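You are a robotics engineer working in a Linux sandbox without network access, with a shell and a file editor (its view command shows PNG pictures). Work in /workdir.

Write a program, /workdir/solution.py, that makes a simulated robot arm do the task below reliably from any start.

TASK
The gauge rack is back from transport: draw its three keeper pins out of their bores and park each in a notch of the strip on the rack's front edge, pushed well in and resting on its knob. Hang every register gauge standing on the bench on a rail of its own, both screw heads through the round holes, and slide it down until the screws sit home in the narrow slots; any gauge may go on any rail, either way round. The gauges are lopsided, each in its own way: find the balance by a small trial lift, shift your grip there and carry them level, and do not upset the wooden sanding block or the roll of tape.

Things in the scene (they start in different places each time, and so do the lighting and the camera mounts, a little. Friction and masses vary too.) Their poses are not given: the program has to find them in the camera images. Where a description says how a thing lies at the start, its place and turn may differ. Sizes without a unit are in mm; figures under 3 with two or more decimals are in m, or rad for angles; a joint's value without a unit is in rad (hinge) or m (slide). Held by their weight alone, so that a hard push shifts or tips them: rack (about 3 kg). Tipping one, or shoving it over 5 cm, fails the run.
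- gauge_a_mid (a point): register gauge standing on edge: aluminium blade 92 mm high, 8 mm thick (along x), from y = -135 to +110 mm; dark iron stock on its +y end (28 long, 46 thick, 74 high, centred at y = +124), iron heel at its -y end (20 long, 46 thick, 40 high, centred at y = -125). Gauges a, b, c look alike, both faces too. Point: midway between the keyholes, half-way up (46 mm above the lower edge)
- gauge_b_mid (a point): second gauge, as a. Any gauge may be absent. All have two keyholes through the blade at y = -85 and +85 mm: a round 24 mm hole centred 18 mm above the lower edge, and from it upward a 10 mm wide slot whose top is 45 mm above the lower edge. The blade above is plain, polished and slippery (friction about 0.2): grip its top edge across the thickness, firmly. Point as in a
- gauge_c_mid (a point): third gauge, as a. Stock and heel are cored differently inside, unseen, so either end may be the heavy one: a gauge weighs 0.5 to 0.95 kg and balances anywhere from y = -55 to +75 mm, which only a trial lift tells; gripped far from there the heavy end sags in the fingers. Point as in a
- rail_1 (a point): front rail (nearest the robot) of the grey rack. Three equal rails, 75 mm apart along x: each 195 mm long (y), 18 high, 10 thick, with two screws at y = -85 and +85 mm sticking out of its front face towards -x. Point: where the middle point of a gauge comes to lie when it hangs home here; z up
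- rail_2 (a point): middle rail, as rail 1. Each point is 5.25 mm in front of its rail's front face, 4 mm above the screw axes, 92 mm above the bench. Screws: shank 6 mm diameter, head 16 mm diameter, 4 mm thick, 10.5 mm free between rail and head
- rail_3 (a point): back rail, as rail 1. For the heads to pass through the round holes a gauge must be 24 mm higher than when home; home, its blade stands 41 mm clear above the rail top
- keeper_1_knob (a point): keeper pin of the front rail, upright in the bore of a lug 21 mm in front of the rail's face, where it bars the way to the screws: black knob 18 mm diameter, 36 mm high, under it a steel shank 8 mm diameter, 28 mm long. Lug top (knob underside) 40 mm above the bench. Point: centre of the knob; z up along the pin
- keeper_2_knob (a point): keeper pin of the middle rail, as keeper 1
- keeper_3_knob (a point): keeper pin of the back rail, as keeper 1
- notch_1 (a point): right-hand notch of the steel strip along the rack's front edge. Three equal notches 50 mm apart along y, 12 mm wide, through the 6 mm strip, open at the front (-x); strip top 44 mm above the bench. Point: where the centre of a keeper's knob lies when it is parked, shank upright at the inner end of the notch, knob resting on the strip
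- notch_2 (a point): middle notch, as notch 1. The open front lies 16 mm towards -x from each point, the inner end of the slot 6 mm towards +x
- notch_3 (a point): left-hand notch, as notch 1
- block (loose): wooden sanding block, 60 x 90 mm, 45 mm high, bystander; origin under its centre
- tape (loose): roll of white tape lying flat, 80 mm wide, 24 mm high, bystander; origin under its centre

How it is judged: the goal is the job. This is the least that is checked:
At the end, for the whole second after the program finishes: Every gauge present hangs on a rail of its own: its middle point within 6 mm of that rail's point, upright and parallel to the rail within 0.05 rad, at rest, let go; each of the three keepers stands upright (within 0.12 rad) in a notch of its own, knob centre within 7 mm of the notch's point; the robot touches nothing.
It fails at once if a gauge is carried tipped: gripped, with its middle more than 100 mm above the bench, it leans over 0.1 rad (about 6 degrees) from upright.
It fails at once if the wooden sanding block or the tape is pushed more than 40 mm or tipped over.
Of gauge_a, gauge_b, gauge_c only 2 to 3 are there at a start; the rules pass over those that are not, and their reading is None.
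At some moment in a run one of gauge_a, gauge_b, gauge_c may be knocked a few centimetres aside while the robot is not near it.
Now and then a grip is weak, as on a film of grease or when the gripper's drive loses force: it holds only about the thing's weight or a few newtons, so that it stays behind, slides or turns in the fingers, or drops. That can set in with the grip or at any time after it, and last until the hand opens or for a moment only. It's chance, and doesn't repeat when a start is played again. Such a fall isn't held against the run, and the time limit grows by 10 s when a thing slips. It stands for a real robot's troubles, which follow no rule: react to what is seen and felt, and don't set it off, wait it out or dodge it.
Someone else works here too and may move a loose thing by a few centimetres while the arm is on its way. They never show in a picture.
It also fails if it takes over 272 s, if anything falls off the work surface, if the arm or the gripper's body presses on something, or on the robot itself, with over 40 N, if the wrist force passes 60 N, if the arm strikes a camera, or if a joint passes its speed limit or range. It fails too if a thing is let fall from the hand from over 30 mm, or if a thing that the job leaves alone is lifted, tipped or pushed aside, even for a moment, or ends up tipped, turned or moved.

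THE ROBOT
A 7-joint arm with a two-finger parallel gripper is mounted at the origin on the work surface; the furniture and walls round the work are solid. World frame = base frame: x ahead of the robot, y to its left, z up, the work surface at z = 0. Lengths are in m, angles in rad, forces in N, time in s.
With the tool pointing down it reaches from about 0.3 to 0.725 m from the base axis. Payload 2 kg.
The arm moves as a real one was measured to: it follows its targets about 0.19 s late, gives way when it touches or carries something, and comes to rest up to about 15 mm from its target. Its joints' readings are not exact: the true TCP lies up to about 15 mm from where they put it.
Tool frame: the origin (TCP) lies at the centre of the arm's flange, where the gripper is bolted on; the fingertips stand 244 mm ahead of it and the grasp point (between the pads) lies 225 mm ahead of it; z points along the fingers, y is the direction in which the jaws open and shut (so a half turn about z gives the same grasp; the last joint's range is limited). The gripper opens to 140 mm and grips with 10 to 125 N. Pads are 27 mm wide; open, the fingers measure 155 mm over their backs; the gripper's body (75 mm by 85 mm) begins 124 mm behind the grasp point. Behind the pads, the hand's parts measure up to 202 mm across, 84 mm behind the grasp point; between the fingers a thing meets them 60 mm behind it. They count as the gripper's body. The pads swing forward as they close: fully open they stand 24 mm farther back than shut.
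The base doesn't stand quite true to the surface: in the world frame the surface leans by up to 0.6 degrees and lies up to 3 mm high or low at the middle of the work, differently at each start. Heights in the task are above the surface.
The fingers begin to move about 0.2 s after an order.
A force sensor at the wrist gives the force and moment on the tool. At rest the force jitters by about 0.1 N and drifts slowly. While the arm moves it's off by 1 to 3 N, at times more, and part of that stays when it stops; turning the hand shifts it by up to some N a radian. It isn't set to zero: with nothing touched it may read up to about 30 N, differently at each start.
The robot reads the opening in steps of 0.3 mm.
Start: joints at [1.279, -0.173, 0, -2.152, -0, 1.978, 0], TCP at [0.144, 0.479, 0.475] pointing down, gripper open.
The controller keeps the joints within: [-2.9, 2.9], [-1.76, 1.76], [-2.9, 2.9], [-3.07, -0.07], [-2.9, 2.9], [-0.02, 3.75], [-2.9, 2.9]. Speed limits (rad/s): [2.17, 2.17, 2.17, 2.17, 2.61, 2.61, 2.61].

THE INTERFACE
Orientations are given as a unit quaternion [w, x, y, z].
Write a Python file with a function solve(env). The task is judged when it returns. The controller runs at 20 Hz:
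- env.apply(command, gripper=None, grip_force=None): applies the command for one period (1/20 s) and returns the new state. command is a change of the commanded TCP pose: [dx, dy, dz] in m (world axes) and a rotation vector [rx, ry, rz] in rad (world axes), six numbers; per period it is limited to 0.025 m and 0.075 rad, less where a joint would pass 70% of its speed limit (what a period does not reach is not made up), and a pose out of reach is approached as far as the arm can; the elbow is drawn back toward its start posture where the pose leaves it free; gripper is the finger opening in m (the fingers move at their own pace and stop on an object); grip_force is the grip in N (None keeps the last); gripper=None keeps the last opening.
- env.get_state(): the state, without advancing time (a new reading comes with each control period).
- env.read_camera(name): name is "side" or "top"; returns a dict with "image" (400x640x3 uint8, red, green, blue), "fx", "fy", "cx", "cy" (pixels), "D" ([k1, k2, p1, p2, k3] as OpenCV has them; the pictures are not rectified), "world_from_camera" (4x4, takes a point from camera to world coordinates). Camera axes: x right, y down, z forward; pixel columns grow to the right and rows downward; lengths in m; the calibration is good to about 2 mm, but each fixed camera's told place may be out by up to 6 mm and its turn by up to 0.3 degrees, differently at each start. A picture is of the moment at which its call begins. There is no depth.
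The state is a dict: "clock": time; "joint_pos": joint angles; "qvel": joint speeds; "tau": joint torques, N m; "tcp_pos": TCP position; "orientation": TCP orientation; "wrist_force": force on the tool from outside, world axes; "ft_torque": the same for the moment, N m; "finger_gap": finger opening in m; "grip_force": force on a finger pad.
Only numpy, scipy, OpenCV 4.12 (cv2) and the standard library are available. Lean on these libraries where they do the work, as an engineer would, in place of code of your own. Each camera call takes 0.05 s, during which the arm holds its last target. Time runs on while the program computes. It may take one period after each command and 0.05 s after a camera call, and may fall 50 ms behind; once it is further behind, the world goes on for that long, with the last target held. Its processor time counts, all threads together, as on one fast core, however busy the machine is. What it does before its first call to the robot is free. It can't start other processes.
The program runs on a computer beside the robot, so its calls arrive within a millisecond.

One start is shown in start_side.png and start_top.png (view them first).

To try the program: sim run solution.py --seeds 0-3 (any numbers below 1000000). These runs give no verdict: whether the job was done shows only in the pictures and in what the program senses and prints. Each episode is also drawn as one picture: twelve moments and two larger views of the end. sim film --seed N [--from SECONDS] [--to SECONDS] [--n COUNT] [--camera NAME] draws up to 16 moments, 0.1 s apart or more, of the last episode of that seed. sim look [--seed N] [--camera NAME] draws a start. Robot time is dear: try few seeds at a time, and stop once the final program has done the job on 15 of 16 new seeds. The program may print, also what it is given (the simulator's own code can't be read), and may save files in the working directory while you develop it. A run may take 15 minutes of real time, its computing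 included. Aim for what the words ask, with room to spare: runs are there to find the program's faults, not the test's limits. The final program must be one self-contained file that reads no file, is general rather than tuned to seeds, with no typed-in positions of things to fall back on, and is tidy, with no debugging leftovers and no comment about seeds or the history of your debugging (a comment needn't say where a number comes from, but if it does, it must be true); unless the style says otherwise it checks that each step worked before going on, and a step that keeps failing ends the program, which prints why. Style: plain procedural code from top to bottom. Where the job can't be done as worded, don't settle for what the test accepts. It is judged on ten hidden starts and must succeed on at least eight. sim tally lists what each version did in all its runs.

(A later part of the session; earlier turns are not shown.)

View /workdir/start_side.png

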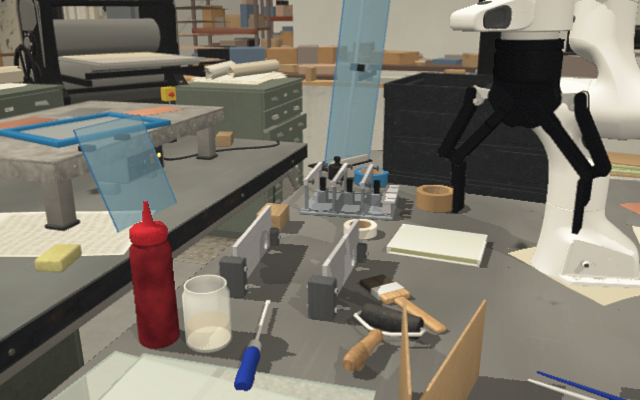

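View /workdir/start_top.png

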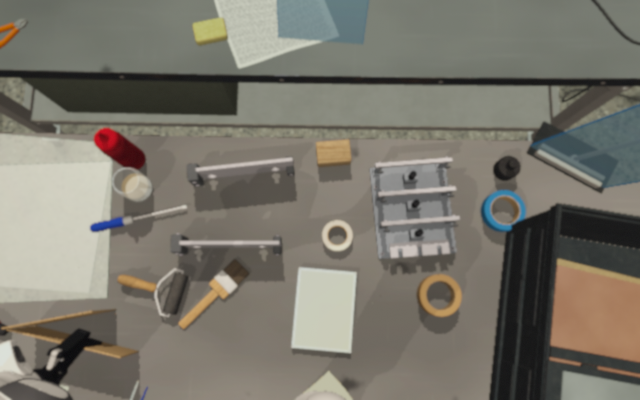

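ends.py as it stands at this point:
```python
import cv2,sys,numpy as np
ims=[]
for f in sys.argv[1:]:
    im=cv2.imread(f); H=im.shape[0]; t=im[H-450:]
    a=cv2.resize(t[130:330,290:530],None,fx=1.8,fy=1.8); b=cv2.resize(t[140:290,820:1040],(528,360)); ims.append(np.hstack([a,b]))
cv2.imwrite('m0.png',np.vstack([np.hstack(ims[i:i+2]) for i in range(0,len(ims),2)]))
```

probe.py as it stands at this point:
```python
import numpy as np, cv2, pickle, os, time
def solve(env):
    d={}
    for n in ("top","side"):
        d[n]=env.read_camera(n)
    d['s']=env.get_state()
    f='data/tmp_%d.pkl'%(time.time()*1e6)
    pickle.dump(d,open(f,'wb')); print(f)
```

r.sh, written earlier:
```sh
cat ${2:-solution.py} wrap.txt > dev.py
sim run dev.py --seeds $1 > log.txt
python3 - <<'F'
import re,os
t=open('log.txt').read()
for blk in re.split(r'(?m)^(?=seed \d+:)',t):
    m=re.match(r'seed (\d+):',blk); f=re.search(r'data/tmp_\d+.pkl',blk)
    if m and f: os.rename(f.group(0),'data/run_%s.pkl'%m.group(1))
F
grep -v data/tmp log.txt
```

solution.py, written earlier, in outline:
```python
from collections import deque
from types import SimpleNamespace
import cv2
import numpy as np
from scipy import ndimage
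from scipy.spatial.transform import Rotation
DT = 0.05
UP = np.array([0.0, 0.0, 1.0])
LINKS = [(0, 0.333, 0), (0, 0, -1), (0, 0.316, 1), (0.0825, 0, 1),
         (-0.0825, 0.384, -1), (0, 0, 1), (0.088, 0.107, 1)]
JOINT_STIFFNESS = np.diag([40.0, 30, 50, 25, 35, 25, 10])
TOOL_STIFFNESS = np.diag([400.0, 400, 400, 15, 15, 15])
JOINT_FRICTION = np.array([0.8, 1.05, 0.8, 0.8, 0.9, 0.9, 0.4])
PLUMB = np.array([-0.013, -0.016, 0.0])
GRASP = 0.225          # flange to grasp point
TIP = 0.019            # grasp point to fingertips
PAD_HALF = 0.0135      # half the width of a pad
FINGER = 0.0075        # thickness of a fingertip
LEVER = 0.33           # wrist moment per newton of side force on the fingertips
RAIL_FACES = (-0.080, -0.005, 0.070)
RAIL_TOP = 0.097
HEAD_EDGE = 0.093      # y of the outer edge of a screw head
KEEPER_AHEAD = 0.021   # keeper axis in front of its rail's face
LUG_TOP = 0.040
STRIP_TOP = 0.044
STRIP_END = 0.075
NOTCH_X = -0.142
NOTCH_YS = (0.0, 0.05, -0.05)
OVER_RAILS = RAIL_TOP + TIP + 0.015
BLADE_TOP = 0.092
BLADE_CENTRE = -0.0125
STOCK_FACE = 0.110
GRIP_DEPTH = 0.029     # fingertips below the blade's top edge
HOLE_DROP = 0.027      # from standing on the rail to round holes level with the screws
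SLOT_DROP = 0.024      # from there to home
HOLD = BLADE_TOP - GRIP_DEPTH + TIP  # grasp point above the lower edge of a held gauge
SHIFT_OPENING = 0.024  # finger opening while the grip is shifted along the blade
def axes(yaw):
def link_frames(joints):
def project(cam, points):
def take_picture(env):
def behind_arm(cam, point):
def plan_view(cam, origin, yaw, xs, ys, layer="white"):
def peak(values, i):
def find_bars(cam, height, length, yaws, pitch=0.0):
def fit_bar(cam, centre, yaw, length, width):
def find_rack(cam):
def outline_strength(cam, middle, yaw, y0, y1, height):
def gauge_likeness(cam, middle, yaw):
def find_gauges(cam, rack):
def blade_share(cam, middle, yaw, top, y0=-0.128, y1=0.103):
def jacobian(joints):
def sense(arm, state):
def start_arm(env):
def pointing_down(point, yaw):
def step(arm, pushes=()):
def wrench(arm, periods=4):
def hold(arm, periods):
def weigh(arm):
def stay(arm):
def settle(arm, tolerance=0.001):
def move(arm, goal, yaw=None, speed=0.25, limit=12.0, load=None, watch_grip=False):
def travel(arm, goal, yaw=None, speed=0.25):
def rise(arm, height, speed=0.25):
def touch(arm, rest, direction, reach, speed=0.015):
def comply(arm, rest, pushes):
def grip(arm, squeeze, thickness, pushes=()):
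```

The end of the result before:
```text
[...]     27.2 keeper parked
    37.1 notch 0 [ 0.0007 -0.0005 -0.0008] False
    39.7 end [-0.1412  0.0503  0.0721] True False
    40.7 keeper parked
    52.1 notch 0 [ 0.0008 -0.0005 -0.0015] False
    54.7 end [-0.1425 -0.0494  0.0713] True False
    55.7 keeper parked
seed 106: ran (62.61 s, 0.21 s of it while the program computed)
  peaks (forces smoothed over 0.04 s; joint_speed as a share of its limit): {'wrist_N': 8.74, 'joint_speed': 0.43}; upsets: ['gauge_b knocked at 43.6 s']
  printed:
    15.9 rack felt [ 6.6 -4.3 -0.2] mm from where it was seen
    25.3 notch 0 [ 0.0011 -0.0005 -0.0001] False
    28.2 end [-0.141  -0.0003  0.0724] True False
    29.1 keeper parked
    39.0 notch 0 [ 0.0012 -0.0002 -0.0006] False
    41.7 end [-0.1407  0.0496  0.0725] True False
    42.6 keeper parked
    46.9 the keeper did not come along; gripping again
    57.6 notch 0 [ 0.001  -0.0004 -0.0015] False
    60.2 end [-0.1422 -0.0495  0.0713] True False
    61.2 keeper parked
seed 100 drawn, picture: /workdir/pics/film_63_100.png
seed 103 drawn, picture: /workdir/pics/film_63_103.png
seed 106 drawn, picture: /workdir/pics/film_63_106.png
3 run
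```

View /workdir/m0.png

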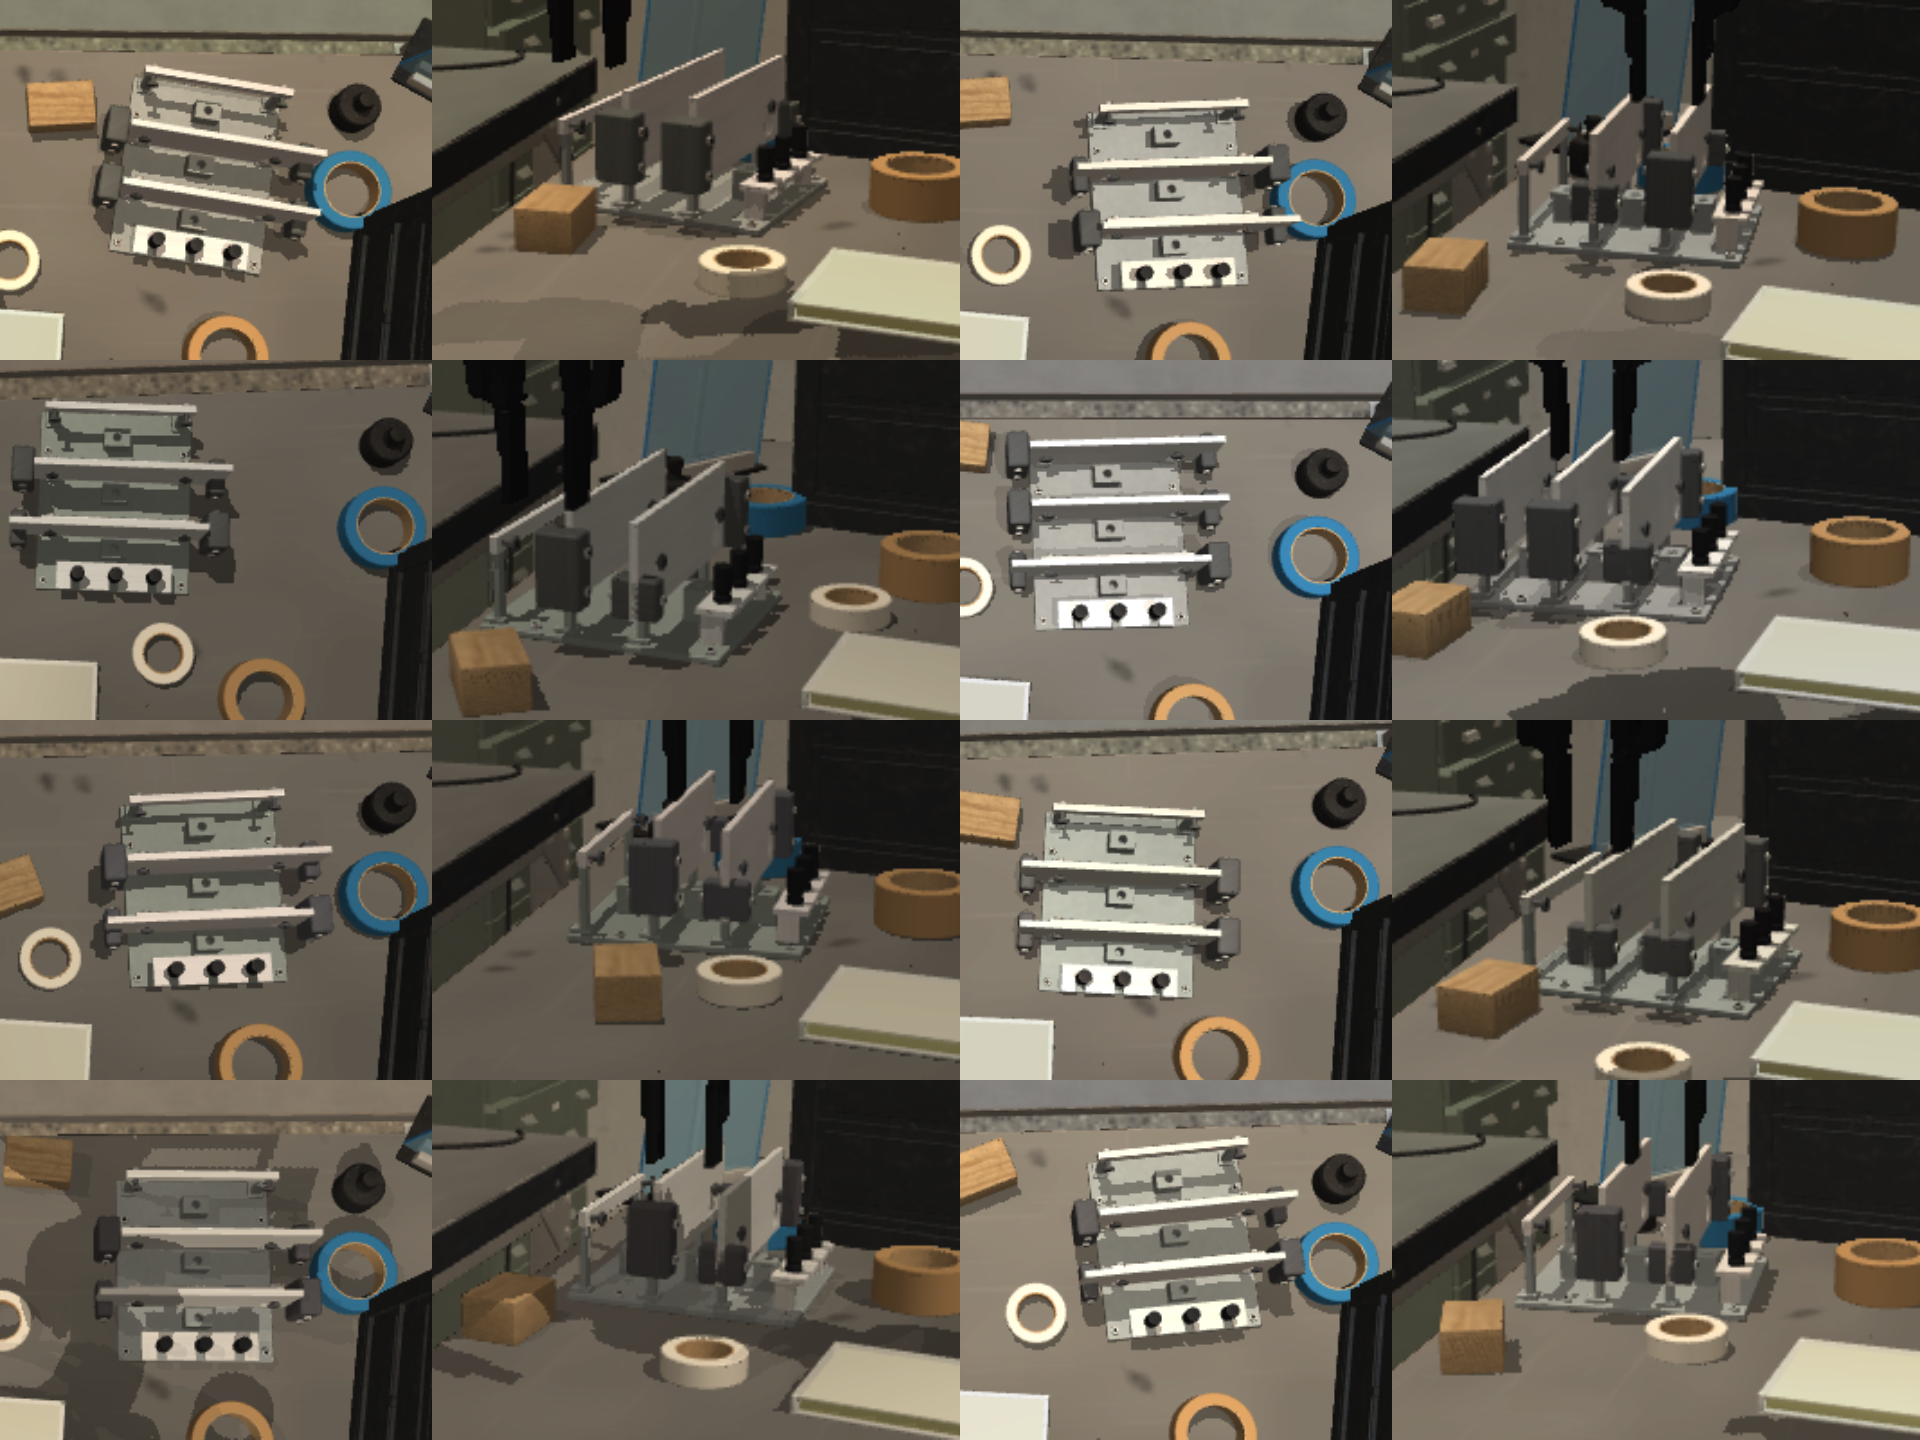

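```bash
cd /workdir; sim run solution.py --seeds 108-115 | tee v2.txt | grep -v -E "N, balance|keeper parked$|gauge hung|printed|drawn"; python3 ends.py $(grep -o '/workdir/pics/film.*png' v2.txt); sim tally | tail -4
```

View /workdir/m0.png

```text
seed 108: ran (129.91 s, 0.26 s of it while the program computed)
  peaks (forces smoothed over 0.04 s; joint_speed as a share of its limit): {'wrist_N': 16.2, 'joint_speed': 0.42}; upsets: ['gauge_a knocked at 52.2 s', 'gauge_a was moved 27 mm at 60.4 s']
    rack felt [ 1.3 -2.5  2.7] mm from where it was seen
    done: three keepers parked, 2 gauges hung
seed 109: ran (214.21 s, 0.26 s of it while the program computed)
  peaks (forces smoothed over 0.04 s; joint_speed as a share of its limit): {'wrist_N': 16.25, 'joint_speed': 0.46}
    rack felt [5.8 2.5 6.6] mm from where it was seen
    trial lift: the grip is weak
    the gauge slipped or would not go on; starting afresh
    the gauge is not home; gripping again
    the gauge is not home; gripping again
    the gauge is not home; gripping again
    stopped: a gauge does not slide home
seed 110: ran (173.87 s, 0.38 s of it while the program computed)
  peaks (forces smoothed over 0.04 s; joint_speed as a share of its limit): {'wrist_N': 19.79, 'joint_speed': 0.43}; upsets: ['gauge_b knocked at 47.3 s']
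    rack felt [12.9 -7.   1. ] mm from where it was seen
    the keeper is not well in; gripping again
    trial lift: the grip is weak
    done: three keepers parked, 3 gauges hung
seed 111: ran (67.76 s, 0.11 s of it while the program computed)
  peaks (forces smoothed over 0.04 s; joint_speed as a share of its limit): {'wrist_N': 7.9, 'joint_speed': 0.42}; upsets: ['gauge_a knocked at 12.4 s']
    rack felt [ 3.6 -2.6  5.9] mm from where it was seen
    the keeper did not come along; gripping again
    stopped: a gauge neither hangs on a rail nor stands upright on the bench
seed 112: ran (133.51 s, 0.26 s of it while the program computed)
  peaks (forces smoothed over 0.04 s; joint_speed as a share of its limit): {'wrist_N': 18.17, 'joint_speed': 0.45}; upsets: ['gauge_a knocked at 52.0 s']
    rack felt [  2.5 -13.7   0.2] mm from where it was seen
    done: three keepers parked, 2 gauges hung
seed 113: ran (178.37 s, 0.32 s of it while the program computed)
  peaks (forces smoothed over 0.04 s; joint_speed as a share of its limit): {'wrist_N': 15.64, 'joint_speed': 0.46}
    rack felt [ -2.9 -10.    4. ] mm from where it was seen
    the keeper did not come along; gripping again
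    the keeper did not come along; gripping again
    the keeper did not come along; gripping again
    done: three keepers parked, 3 gauges hung
seed 114: ran (140.12 s, 0.37 s of it while the program computed)
  peaks (forces smoothed over 0.04 s; joint_speed as a share of its limit): {'wrist_N': 18.98, 'joint_speed': 0.51}; upsets: ['gauge_a knocked at 8.6 s']
    rack felt [12.5 -3.4  1.2] mm from where it was seen
    done: three keepers parked, 2 gauges hung
seed 115: ran (133.78 s, 0.23 s of it while the program computed)
  peaks (forces smoothed over 0.04 s; joint_speed as a share of its limit): {'wrist_N': 15.65, 'joint_speed': 0.4}; upsets: ['gauge_a knocked at 33.0 s']
    rack felt [ 6.1 -5.9  2.4] mm from where it was seen
    trial lift: the grip is weak
    done: three keepers parked, 2 gauges hung
8 run
version 14, dev.py: 1 runs, on seeds 4; peak wrist force 18 N, highest fall 62 mm
version 15, dev.py: 1 runs, on seeds 7; peak wrist force 17 N, highest fall 0 mm
version 16, solution.py as it stands: 16 runs, on seeds 100-115; peak wrist force 20 N, highest fall 0 mm
version 17, dev.py: 3 runs, on seeds 100,103,106; peak wrist force 9 N, highest fall 0 mm
```

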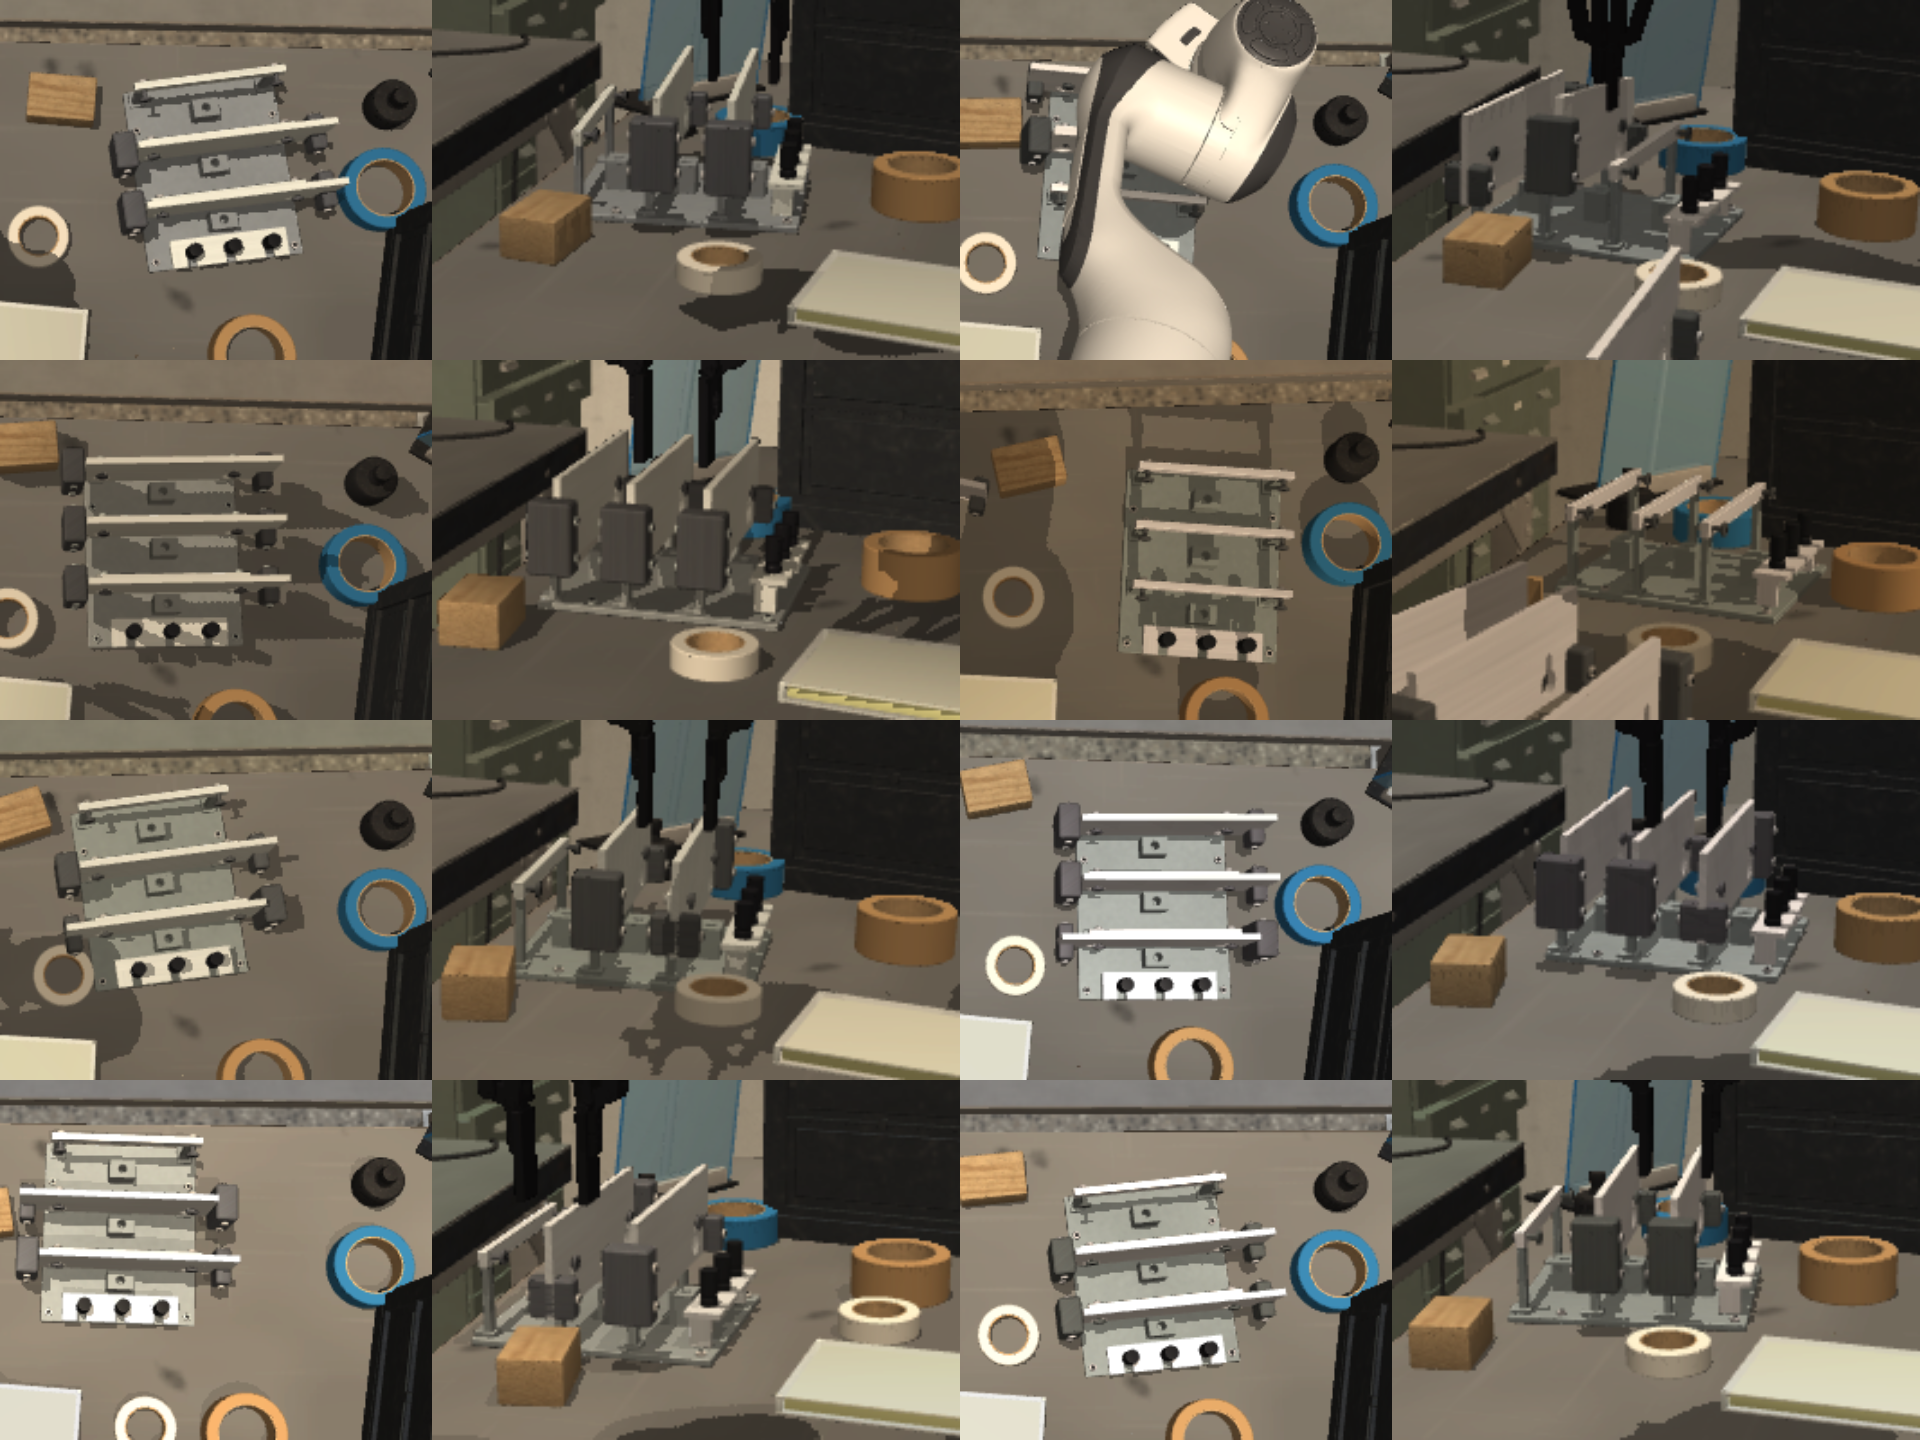

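```bash
cd /workdir; grep -A22 "seed 109: ran" v2.txt; sim film --seed 109 --from 120 --to 212 --n 16; cp pics/film_*_111.png f111.png; bash r.sh 109,111 src.py | grep -v -E "across|notch 0 .*False|end .*True False"
```

```text
seed 109: ran (214.21 s, 0.26 s of it while the program computed)
  peaks (forces smoothed over 0.04 s; joint_speed as a share of its limit): {'wrist_N': 16.25, 'joint_speed': 0.46}
  printed:
    rack felt [5.8 2.5 6.6] mm from where it was seen
    keeper parked
    keeper parked
    keeper parked
    trial lift: 7.7 N, balance +49 mm from the grip
    trial lift: 7.9 N, balance -1 mm from the grip
    gauge hung
    trial lift: the grip is weak
    trial lift: 6.4 N, balance -46 mm from the grip
    trial lift: 6.2 N, balance -0 mm from the grip
    the gauge slipped or would not go on; starting afresh
    trial lift: 5.8 N, balance -53 mm from the grip
    trial lift: 5.9 N, balance +4 mm from the grip
    the gauge is not home; gripping again
    the gauge is not home; gripping again
    the gauge is not home; gripping again
    stopped: a gauge does not slide home
seed 110: ran (173.87 s, 0.38 s of it while the program computed)
  peaks (forces smoothed over 0.04 s; joint_speed as a share of its limit): {'wrist_N': 19.79, 'joint_speed': 0.43}; upsets: ['gauge_b knocked at 47.3 s']
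  printed:
picture: /workdir/pics/part_4_109.png
seed 109: ran (166.5 s, 0.65 s of it while the program computed)
  peaks (forces smoothed over 0.04 s; joint_speed as a share of its limit): {'wrist_N': 17.08, 'joint_speed': 0.46}
  printed:
    15.4 rack felt [5.8 2.5 6.6] mm from where it was seen
    28.6 keeper parked
    42.3 keeper parked
    57.2 keeper parked
    62.1 share 0.19148936170212766 [0.6116 0.1806 0.    ] 3.2365062224473506 0.06
    65.1 aside [ 0.007   0.0007 -0.    ] -0.402290522951372
    68.6 trial lift: 7.8 N, balance +48 mm from the grip
    73.4 trial lift: 8.0 N, balance -0 mm from the grip
    78.5 rail top 0.00469928045218547
    84.3 y corr 0.000269314008097557
    89.2 in -0.0031264452496893164 [-0.003  -0.     -0.0023] -0.006804968143445667
    91.5 home 0.024741452194384922 False
    91.9 gauge hung
    96.3 share 0.44680851063829785 [0.5202 0.2003 0.    ] 0.01968068089969718 0.06
    99.3 aside [0.0071 0.0001 0.    ] 1.0617549934798471
    102.8 trial lift: 6.3 N, balance -48 mm from the grip
    107.2 trial lift: the grip is weak
    111.1 trial lift: 6.1 N, balance -3 mm from the grip
    116.4 rail top 0.00550620326856642
    122.2 y corr -0.0032891241691783007
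    126.0 in -0.002784393917375997 [-0.0031 -0.0001 -0.0014] -0.00668523913649377
    128.3 home 0.024804450808773554 False
    128.6 gauge hung
    132.9 share 0.5106382978723404 [0.4152 0.2235 0.    ] 0.019019237959733967 0.06
    135.9 aside [0.0071 0.0001 0.    ] 0.7379372772191717
    139.3 trial lift: 5.7 N, balance +11 mm from the grip
    143.4 trial lift: 5.4 N, balance -1 mm from the grip
    149.9 rail top 0.00453829463543913
    155.0 y corr -0.004190874715244663
    158.9 in -0.001982873244576494 [-0.0021 -0.0002 -0.0008] -0.004979885157863961
    161.0 home 0.024296307473427287 False
    161.3 gauge hung
    165.0 knob 0.3433833
    165.0 knob 0.3451359
    165.0 knob 0.35671106
    165.0 done: three keepers parked, 3 gauges hung
seed 111: ran (63.11 s, 0.41 s of it while the program computed)
  peaks (forces smoothed over 0.04 s; joint_speed as a share of its limit): {'wrist_N': 7.92, 'joint_speed': 0.42}; upsets: ['gauge_a knocked at 12.4 s']
  printed:
    15.1 rack felt [ 3.6 -2.6  5.9] mm from where it was seen
    28.1 keeper parked
    41.6 keeper parked
    56.5 keeper parked
    61.7 stopped: a gauge neither hangs on a rail nor stands upright on the bench
seed 109 drawn, picture: /workdir/pics/film_73_109.png
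seed 111 drawn, picture: /workdir/pics/film_73_111.png
2 run
```

```bash
cd /workdir; cat > vd.py <<'E'
import pickle,cv2,numpy as np,sys
import solution as S
from types import SimpleNamespace as N
mk=lambda c,s:S.take_picture(N(read_camera=lambda n:c,get_state=lambda:s))
log,pics=pickle.load(open('data/run_111.pkl','rb'))
for n,s,c in pics[:3]:
    cam=mk(c,s); tried=[]; print()
    for sc,ce,yaw in S.find_bars(cam,.092,.245,np.arange(-np.pi/2,np.pi/2,.04)):
        if any(abs((ce - c) @ S.axes(a)[0]) < 0.025 and np.linalg.norm(ce - c) < 0.13 for c, a in tried): continue
        tried.append((ce,yaw)); p,a,L=S.fit_bar(cam,ce,yaw,.245,.008)
        print(round(float(sc)),p.round(3),round(L,4),S.behind_arm(cam,ce),[round(float(S.gauge_likeness(cam,p-.092*S.UP+.0125*S.axes(b)[1],b)),1) for b in (a,a+np.pi)])
cv2.imwrite('m0.png',np.hstack([cv2.resize(p[2]['image'][100:330,130:430,::-1],None,fx=2,fy=2) for p in pics[:3]]))
E
python3 vd.py
```

View /workdir/m0.png

View /workdir/pics/part_4_109.png

```text

30 [0.45  0.258 0.092] 0.2473 False [4.5, 21.0]
25 [ 0.464 -0.324  0.092] 0.2484 False [1.2, 12.0]
24 [ 0.616 -0.335  0.092] 0.241 False [6.6, 9.6]
24 [ 0.544 -0.292  0.092] 0.2483 False [4.1, 4.6]
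20 [ 0.271 -0.455  0.092] 0.2452 False [-7.8, -8.7]

30 [0.45  0.258 0.092] 0.2472 False [4.7, 20.8]
23 [ 0.615 -0.336  0.092] 0.2427 True [6.9, 17.4]
20 [0.634 0.097 0.092] 0.2468 False [17.7, 6.1]
19 [0.511 0.359 0.092] 0.2418 False [11.5, 5.2]
19 [ 0.269 -0.455  0.092] 0.2452 True [-7.1, -4.4]

30 [0.45  0.258 0.092] 0.2473 False [6.6, 21.2]
25 [ 0.464 -0.321  0.092] 0.2435 False [2.9, 11.1]
24 [ 0.54  -0.331  0.092] 0.2491 False [13.2, 9.6]
24 [ 0.616 -0.335  0.092] 0.241 False [6.4, 10.0]
20 [ 0.32  -0.463  0.092] 0.2458 False [-7.8, -8.4]
19 [0.512 0.356 0.092] 0.2482 False [8.7, 2.4]
```

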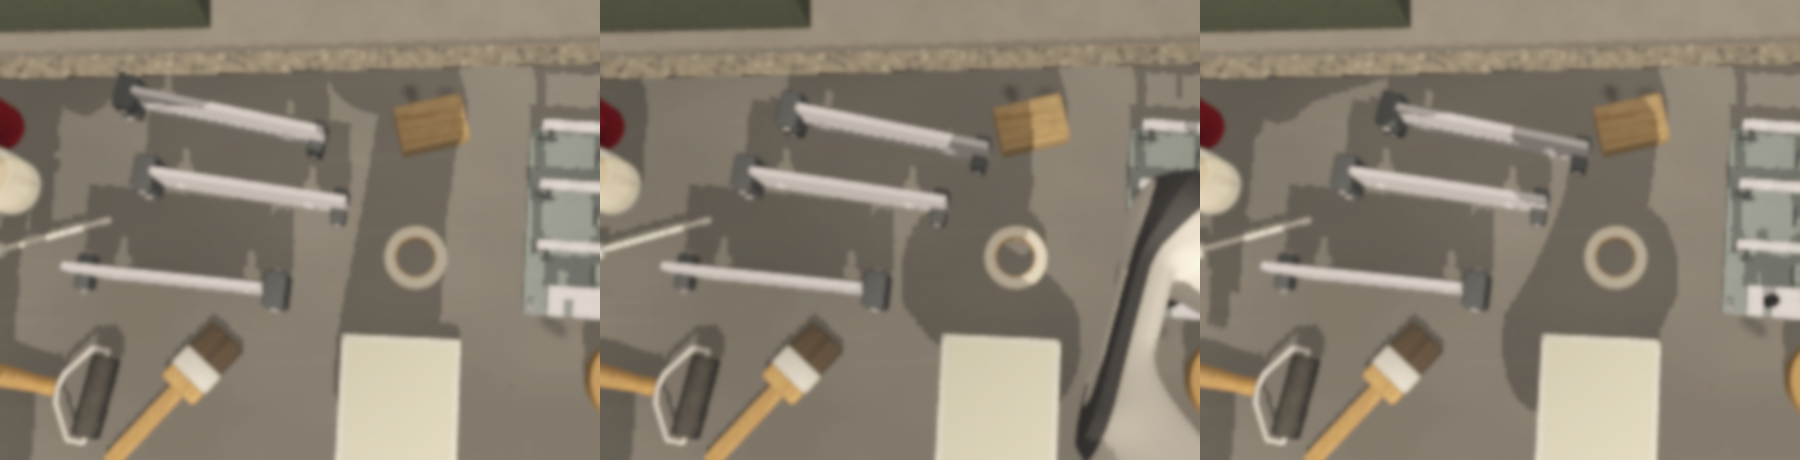

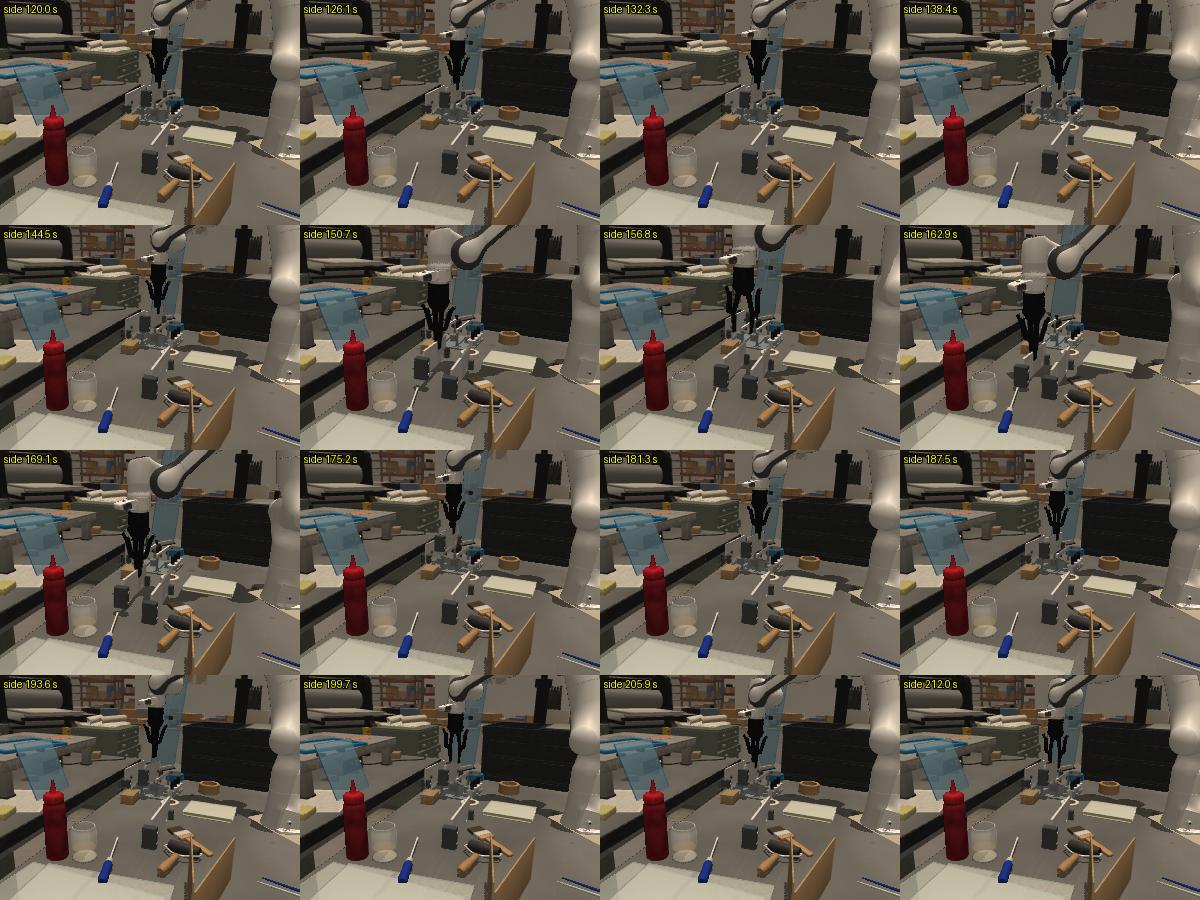

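```bash
cd /workdir; python3 - <<'E'
import cv2,numpy as np,re
f=re.findall(r'/workdir/pics/film_\d+_1\d\d.png',open('v1.txt').read()+open('v2.txt').read())
ims=[cv2.imread(x)[-450:][120:340,120:520] for x in f]
cv2.imwrite('m0.png',np.vstack([np.hstack(ims[i:i+4]) for i in range(0,16,4)]))
a=[cv2.resize(cv2.imread(x)[-450:][150:270,830:980],None,fx=6,fy=6,interpolation=cv2.INTER_CUBIC) for x in (f[9],'pics/film_73_109.png')]
for i in a: i[::40,::4]=(0,0,255)
cv2.imwrite('m1.png',np.hstack(a))
E
sim run probe.py --seeds 20-69 > logp.txt; python3 - <<'E'
import re,os
t=open('logp.txt').read()
for s,f in re.findall(r'seed (\d+):.*?(data/tmp_\d+.pkl)',t,re.S): os.rename(f,'data/start_%s.pkl'%s)
E
```

View /workdir/m0.png

View /workdir/m1.png

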